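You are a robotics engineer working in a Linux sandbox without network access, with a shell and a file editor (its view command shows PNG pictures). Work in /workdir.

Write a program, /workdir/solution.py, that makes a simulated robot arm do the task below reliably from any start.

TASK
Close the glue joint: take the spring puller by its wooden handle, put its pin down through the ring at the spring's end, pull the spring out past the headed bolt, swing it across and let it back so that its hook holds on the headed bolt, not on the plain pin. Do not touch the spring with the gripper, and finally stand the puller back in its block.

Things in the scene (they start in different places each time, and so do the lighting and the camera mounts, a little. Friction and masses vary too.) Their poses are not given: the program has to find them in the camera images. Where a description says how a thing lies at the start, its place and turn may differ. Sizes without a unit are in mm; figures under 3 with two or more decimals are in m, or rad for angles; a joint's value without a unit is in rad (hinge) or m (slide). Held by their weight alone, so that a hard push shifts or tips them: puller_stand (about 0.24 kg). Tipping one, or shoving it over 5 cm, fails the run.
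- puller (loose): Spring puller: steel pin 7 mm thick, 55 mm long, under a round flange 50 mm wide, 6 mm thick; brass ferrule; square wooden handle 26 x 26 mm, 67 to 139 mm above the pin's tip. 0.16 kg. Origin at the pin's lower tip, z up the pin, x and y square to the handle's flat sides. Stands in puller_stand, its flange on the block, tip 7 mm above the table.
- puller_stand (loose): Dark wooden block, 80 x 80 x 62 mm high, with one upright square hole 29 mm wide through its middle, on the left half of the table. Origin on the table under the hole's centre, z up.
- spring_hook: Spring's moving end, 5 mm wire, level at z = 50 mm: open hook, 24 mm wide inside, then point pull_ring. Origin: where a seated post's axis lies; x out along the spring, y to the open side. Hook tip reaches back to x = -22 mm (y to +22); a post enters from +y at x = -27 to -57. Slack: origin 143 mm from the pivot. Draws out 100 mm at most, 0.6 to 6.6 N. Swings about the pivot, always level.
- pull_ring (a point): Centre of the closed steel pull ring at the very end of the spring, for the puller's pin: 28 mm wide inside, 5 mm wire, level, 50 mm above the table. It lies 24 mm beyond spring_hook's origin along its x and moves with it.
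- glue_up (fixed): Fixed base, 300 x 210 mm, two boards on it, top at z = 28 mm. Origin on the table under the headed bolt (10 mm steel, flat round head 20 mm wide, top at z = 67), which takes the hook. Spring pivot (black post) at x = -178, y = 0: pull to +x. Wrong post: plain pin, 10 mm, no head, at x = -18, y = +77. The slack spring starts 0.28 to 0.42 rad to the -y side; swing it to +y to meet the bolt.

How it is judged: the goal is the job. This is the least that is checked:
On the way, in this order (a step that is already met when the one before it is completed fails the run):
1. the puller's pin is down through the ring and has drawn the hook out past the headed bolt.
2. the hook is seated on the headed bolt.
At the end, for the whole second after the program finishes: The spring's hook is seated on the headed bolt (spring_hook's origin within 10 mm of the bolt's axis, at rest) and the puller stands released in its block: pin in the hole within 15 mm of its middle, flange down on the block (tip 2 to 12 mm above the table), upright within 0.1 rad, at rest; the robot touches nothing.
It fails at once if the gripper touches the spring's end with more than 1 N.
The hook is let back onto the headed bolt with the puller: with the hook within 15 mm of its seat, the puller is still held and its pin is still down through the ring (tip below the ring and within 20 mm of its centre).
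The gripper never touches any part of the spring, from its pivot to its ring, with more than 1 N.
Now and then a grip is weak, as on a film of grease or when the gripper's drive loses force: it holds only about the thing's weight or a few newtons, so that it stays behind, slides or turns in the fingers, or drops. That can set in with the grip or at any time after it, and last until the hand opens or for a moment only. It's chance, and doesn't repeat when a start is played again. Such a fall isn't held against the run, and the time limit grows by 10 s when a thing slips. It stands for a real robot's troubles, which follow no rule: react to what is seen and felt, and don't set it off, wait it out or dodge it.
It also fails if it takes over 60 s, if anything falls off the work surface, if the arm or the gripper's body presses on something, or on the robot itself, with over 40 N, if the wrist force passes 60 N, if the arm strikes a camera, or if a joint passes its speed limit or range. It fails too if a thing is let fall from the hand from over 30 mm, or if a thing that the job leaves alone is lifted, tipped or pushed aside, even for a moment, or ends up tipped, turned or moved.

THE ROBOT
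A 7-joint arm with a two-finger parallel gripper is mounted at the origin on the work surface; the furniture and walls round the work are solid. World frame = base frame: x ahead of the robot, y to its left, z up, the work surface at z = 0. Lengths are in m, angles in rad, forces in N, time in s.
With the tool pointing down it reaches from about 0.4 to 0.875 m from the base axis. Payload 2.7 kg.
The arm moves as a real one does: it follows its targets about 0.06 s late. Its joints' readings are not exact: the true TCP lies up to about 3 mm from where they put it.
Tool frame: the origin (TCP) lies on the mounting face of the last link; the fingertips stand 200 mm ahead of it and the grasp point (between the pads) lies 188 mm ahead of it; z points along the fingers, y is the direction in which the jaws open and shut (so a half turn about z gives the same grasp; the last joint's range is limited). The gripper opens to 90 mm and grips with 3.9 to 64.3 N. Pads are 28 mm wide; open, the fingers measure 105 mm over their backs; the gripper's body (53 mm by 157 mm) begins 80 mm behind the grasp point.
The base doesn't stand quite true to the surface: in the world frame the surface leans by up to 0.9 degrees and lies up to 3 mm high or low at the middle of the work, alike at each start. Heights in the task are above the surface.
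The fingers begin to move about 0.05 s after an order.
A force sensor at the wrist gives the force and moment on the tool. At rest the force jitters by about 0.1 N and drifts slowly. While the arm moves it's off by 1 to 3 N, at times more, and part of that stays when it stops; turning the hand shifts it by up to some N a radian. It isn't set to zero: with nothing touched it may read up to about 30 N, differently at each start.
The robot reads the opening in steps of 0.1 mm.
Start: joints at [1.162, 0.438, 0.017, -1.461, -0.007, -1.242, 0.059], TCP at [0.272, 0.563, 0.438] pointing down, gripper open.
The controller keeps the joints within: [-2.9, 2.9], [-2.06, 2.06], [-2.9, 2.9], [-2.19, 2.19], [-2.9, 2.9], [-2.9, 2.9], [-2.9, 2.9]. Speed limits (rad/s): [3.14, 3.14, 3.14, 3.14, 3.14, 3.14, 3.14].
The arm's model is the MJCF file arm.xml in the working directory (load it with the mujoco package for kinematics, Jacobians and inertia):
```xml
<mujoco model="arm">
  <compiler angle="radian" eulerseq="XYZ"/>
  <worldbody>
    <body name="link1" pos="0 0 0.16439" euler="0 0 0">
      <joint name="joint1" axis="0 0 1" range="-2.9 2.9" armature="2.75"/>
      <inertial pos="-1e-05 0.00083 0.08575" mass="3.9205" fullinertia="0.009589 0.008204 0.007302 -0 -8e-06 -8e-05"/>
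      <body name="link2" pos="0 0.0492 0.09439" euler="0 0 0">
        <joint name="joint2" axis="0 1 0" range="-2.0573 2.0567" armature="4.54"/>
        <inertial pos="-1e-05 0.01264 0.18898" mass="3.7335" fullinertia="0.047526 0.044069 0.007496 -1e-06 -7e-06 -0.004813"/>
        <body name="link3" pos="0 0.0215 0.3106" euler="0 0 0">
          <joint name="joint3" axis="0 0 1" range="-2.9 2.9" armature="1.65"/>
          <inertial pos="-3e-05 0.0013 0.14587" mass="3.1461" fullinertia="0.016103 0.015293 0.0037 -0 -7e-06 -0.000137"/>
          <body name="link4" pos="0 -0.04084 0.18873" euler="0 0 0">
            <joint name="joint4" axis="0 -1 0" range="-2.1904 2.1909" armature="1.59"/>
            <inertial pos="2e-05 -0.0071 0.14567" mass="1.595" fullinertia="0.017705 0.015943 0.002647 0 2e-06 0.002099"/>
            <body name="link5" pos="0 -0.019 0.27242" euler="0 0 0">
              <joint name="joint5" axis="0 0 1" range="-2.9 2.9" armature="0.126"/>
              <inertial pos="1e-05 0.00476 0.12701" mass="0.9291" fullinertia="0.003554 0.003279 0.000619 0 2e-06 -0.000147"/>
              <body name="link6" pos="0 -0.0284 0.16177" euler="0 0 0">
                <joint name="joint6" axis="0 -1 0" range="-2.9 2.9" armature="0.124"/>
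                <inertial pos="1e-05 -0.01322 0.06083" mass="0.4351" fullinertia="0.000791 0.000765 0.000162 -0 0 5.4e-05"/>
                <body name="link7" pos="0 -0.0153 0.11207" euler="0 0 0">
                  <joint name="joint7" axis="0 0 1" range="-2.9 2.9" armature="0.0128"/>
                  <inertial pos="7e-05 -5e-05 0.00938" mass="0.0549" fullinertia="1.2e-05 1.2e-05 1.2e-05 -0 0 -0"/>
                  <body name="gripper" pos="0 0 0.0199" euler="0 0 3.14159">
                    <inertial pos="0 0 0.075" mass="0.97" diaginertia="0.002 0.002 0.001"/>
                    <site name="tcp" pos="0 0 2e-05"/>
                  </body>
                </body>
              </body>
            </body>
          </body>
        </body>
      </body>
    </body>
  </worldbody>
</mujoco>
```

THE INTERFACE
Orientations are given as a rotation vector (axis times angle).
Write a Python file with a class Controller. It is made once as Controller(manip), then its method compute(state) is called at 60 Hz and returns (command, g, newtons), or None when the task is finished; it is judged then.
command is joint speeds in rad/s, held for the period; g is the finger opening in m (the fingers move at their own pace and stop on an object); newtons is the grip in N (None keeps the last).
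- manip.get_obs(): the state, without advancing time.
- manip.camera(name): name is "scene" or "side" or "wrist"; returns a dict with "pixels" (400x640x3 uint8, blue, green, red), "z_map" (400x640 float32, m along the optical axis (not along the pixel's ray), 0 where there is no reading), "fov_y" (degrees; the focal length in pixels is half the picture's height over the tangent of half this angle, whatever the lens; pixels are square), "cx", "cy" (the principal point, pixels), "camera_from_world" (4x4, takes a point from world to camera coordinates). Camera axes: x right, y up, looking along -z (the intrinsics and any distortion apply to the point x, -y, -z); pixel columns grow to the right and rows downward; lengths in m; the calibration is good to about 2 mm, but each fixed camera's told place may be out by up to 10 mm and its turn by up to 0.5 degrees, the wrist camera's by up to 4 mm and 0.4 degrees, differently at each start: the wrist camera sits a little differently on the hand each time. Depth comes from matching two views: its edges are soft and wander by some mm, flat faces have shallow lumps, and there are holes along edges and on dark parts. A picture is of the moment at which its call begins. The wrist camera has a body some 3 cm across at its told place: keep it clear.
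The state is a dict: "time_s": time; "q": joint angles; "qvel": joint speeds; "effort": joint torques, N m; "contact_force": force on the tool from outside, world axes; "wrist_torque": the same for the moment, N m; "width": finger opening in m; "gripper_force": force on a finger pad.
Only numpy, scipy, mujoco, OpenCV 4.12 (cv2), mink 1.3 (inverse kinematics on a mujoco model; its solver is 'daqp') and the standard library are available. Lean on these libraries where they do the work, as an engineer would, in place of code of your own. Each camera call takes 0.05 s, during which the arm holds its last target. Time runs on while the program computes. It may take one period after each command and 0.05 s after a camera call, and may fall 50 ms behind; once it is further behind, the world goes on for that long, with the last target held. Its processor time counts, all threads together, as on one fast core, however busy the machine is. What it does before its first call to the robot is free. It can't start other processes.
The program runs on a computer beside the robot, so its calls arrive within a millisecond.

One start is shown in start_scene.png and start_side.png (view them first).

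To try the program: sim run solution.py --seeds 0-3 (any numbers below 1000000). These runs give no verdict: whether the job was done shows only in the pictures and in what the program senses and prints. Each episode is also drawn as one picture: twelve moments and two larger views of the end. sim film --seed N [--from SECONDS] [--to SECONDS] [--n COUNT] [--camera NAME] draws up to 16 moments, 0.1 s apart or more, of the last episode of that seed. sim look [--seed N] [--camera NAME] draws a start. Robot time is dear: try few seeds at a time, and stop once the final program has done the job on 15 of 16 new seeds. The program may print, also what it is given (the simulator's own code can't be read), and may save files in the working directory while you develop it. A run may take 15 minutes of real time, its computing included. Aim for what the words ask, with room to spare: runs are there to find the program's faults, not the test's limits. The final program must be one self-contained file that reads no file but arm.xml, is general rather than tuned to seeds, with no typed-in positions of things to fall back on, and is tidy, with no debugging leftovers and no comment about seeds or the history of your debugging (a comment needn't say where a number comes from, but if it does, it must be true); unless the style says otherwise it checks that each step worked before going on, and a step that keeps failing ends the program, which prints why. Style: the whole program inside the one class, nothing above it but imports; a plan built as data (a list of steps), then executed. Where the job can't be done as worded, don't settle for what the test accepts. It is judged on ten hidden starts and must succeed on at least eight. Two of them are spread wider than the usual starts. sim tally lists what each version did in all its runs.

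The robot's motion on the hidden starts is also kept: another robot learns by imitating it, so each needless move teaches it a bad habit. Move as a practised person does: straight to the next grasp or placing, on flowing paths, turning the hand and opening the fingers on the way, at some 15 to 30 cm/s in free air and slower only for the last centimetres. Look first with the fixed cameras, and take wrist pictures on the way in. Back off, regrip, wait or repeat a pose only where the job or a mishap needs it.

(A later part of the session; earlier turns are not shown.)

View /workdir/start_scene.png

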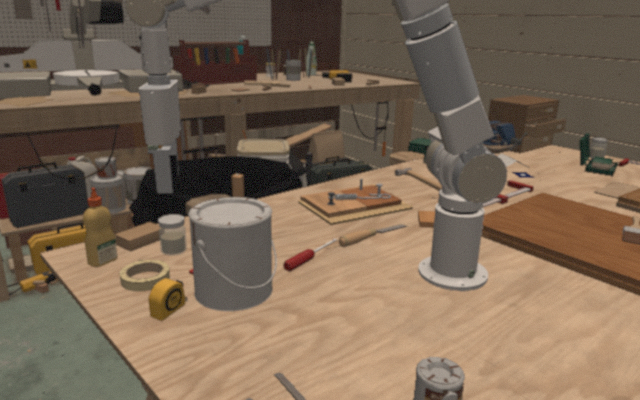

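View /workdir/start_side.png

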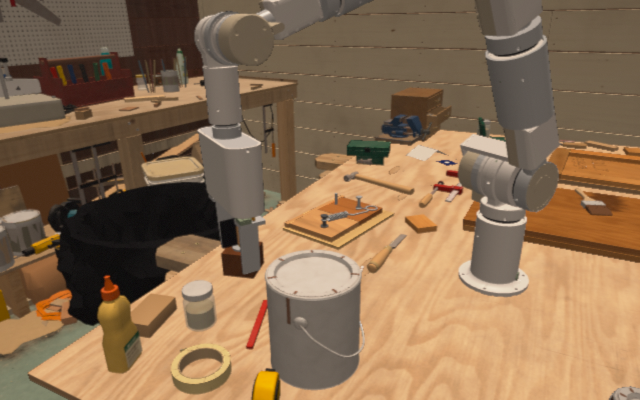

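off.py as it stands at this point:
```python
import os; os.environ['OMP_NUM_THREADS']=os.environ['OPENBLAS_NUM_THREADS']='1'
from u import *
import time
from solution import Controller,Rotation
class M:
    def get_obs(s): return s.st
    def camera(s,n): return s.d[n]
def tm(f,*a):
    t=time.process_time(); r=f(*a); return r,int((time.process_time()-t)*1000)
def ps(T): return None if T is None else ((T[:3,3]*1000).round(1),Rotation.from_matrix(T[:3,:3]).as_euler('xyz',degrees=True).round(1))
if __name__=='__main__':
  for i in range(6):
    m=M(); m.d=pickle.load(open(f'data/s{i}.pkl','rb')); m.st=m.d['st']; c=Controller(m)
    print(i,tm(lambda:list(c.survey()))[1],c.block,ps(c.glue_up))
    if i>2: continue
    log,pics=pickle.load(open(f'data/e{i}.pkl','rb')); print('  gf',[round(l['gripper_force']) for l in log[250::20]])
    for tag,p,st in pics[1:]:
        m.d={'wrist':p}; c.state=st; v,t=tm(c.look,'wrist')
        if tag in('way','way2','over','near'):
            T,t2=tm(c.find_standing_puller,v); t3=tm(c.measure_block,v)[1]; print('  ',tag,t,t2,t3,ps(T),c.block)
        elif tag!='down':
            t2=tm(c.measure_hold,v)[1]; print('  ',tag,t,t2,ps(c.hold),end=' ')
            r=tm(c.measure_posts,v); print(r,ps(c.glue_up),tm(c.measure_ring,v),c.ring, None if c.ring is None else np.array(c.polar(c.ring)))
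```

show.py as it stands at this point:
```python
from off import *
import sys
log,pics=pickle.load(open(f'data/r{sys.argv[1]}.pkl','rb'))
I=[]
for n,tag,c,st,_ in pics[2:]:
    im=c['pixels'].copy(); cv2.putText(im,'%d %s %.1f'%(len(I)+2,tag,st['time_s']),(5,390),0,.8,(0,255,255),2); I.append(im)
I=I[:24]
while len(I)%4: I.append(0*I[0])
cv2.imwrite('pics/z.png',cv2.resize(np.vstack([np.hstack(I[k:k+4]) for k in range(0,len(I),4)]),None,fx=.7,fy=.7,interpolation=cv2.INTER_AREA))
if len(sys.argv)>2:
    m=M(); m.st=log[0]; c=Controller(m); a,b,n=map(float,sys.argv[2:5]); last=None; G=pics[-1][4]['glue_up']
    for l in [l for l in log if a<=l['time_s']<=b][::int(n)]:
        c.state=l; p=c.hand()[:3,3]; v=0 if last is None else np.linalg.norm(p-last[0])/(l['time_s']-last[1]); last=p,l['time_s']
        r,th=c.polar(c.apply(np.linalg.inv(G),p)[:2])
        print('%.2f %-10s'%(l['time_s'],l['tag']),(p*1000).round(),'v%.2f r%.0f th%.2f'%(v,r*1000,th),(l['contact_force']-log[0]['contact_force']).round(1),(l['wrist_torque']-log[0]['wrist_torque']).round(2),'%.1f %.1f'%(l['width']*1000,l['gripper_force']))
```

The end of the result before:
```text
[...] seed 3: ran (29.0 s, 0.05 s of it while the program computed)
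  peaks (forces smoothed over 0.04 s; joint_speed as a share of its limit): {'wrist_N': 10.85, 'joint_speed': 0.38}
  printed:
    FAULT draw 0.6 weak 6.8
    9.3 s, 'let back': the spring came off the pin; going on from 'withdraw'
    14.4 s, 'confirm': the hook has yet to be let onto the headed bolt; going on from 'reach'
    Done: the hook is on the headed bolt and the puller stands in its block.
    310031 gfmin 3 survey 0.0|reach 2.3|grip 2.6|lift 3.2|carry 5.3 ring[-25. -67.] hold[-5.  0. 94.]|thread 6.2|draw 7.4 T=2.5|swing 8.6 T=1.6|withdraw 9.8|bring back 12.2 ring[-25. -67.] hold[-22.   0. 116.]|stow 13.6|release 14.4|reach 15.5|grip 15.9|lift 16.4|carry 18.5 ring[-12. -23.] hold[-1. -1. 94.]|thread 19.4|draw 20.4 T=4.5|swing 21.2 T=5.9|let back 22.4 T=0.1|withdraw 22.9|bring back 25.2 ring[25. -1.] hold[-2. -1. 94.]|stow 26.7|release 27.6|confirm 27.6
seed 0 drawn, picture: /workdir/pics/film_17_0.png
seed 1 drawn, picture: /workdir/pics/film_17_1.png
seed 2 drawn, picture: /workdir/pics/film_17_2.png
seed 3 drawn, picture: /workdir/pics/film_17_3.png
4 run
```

```bash
cd /workdir; cat > show.py <<'E'
from off import *
import sys
log,pics=pickle.load(open(f'data/r{sys.argv[1]}.pkl','rb')); a,b=map(float,sys.argv[2:4])
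I=[]; m=M(); m.st=log[0]; c=Controller(m); m.d={'wrist':pics[2][2]}; c.look('wrist')
def draw(im,v,T,col):
    P=np.vstack([c.circle(.025,.061,24),np.linspace([0,0,0],[0,0,.055],8)]+[np.linspace([x,y,.067],[x,y,.139],8) for x in(-.013,.013) for y in(-.013,.013)])
    q=np.c_[c.apply(T,P),np.ones(len(P))]@v.projection.T
    for p in q: cv2.circle(im,(int(p[0]/p[2]),int(p[1]/p[2])),1,col,-1)
for k,(n,tag,p,st,S) in enumerate(pics):
    if n!='wrist' or not a<=st['time_s']<=b: continue
    im=p['pixels'].copy(); m.d={'wrist':p}; c.state=st; c.__dict__.update(S); v=c.look('wrist')
    if tag=='search':
        T,t=tm(c.find_fallen_puller,v); print(k,t,ps(T),None if T is None else c.likeness(v,T[None,:3,3],Rotation.from_matrix(T[:3,:3])))
        if T is not None: draw(im,v,T,(0,255,0))
    elif c.hold is not None:
        try: c.measure_hold(v); draw(im,v,v.hand@c.hold,(255,255,0))
        except Exception as e: print(e)
    cv2.putText(im,'%d %s %.1f'%(k,tag,st['time_s']),(5,390),0,.8,(0,255,255),2); I.append(im)
I=I[:12]
while len(I)%3: I.append(0*I[0])
cv2.imwrite(f'pics/z{sys.argv[1]}.png',cv2.resize(np.vstack([np.hstack(I[k:k+3]) for k in range(0,len(I),3)]),None,fx=.8,fy=.8,interpolation=cv2.INTER_AREA))
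if len(sys.argv)>4:
    a,b,n=map(float,sys.argv[4:7]); last=None; G=pics[-1][4]['glue_up']
    for l in [l for l in log if a<=l['time_s']<=b][::int(n)]:
        c.state=l; p=c.hand()[:3,3]; v=0 if last is None else np.linalg.norm(p-last[0])/(l['time_s']-last[1]); last=p,l['time_s']
        r,th=c.polar(c.apply(np.linalg.inv(G),p)[:2])
        print('%.2f %-10s'%(l['time_s'],l['tag']),(p*1000).round(),'v%.2f r%.0f th%.2f'%(v,r*1000,th),(l['contact_force']-log[0]['contact_force']).round(1),(l['wrist_torque']-log[0]['wrist_torque']).round(2),'%.1f %.1f'%(l['width']*1000,l['gripper_force']))
E
python show.py 283107 4 15.6; python show.py 329356 10 14.3;  python show.py 310031 7 10.6 6.7 9.4 8
```

View /workdir/pics/z283107.png

View /workdir/pics/z329356.png

View /workdir/pics/z310031.png

```text
5 570 (array([514.8, 156.5,  32. ]), array([-150.8,   80.5,  114.3])) [0.9]
6 645 (array([514.9, 154.7,  31.1]), array([179.1,  81.9,  82.7])) [0.925]
11 795 (array([542.5,  19.7,  74.2]), array([176.6,  60.9, -54.6])) [0.9531]
12 782 (array([543.9,  20.9,  73.1]), array([178.9,  61.8, -51.7])) [0.9781]
13 838 (array([543.6,  21.3,  72.7]), array([-174.8,   61.5,  -44.2])) [0.9781]
14 816 (array([544.1,  21.4,  73.3]), array([175.2,  61.3, -55.8])) [0.9781]
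6.70 draw       [ 500. -179.  127.] v0.00 r193 th-0.35 [-0.   2.7 -2.8] [ 0.46 -0.07  0.03] 25.8 50.0
6.83 draw       [ 500. -194.  127.] v0.11 r207 th-0.34 [-0.3  2.6 -2.7] [ 0.69 -0.09  0.03] 27.0 3.9
6.97 draw       [ 500. -208.  127.] v0.11 r222 th-0.32 [ 0.9  3.7 -2. ] [ 0.76 -0.11  0.03] 29.8 4.1
7.10 draw       [ 500. -223.  127.] v0.11 r236 th-0.31 [ 1.7  2.8 -1.8] [ 0.71 -0.11  0.03] 37.0 4.0
7.28 draw       [ 500. -235.  128.] v0.06 r248 th-0.30 [ 0.6  1.7 -2.2] [ 0.7  -0.06  0.02] 42.8 3.9
7.42 swing      [ 500. -240.  130.] v0.04 r253 th-0.30 [ 0.3  2.1 -2.3] [ 0.66 -0.12  0.01] 44.4 3.9
7.55 swing      [ 501. -241.  131.] v0.02 r254 th-0.30 [ 0.5  2.  -2.4] [ 0.69 -0.11  0.  ] 45.3 3.9
7.68 swing      [ 506. -243.  132.] v0.04 r256 th-0.28 [-1.3  1.4 -1.5] [ 0.67 -0.06  0.01] 45.8 3.9
7.82 swing      [ 518. -244.  132.] v0.09 r254 th-0.23 [-0.8  0.5 -0.7] [ 0.67 -0.06  0.  ] 45.8 3.9
7.95 swing      [ 533. -243.  132.] v0.11 r253 th-0.17 [-0.6  2.5 -0.2] [ 0.68 -0.05  0.01] 45.8 4.0
8.08 swing      [ 548. -243.  131.] v0.11 r253 th-0.11 [ 0.9  2.8 -0.8] [ 0.68  0.01 -0.  ] 45.8 4.0
8.22 swing      [ 562. -244.  131.] v0.11 r254 th-0.06 [-2.4  1.8 -1.6] [0.65 0.26 0.03] 46.6 4.0
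8.40 swing      [ 576. -243.  131.] v0.07 r255 th-0.00 [-1.2  0.4 -0.5] [0.53 0.33 0.03] 47.5 3.8
8.53 swing      [ 578. -242.  131.] v0.02 r254 th0.01 [-1.   1.6 -2.3] [0.53 0.32 0.03] 47.1 3.5
8.67 let back   [ 578. -242.  134.] v0.02 r254 th0.01 [-0.8  1.2 -1.6] [0.36 0.16 0.02] 46.1 3.4
8.80 let back   [ 578. -241.  135.] v0.01 r254 th0.01 [-1.   1.3 -0.4] [0.44 0.19 0.01] 45.9 3.9
8.93 let back   [ 579. -238.  136.] v0.03 r250 th0.02 [-0.1 -0.  -1.8] [0.31 0.19 0.03] 45.7 3.4
9.07 let back   [ 577. -229.  136.] v0.06 r242 th0.01 [-0.3  1.8 -1.5] [0.37 0.23 0.02] 44.8 3.5
9.20 let back   [ 576. -220.  137.] v0.07 r232 th0.01 [-0.5  0.8 -1.3] [0.3  0.11 0.  ] 44.4 3.4
9.33 withdraw   [ 574. -211.  138.] v0.07 r223 th0.01 [-0.9 -0.3 -1.6] [0.29 0.05 0.  ] 42.1 3.4
```

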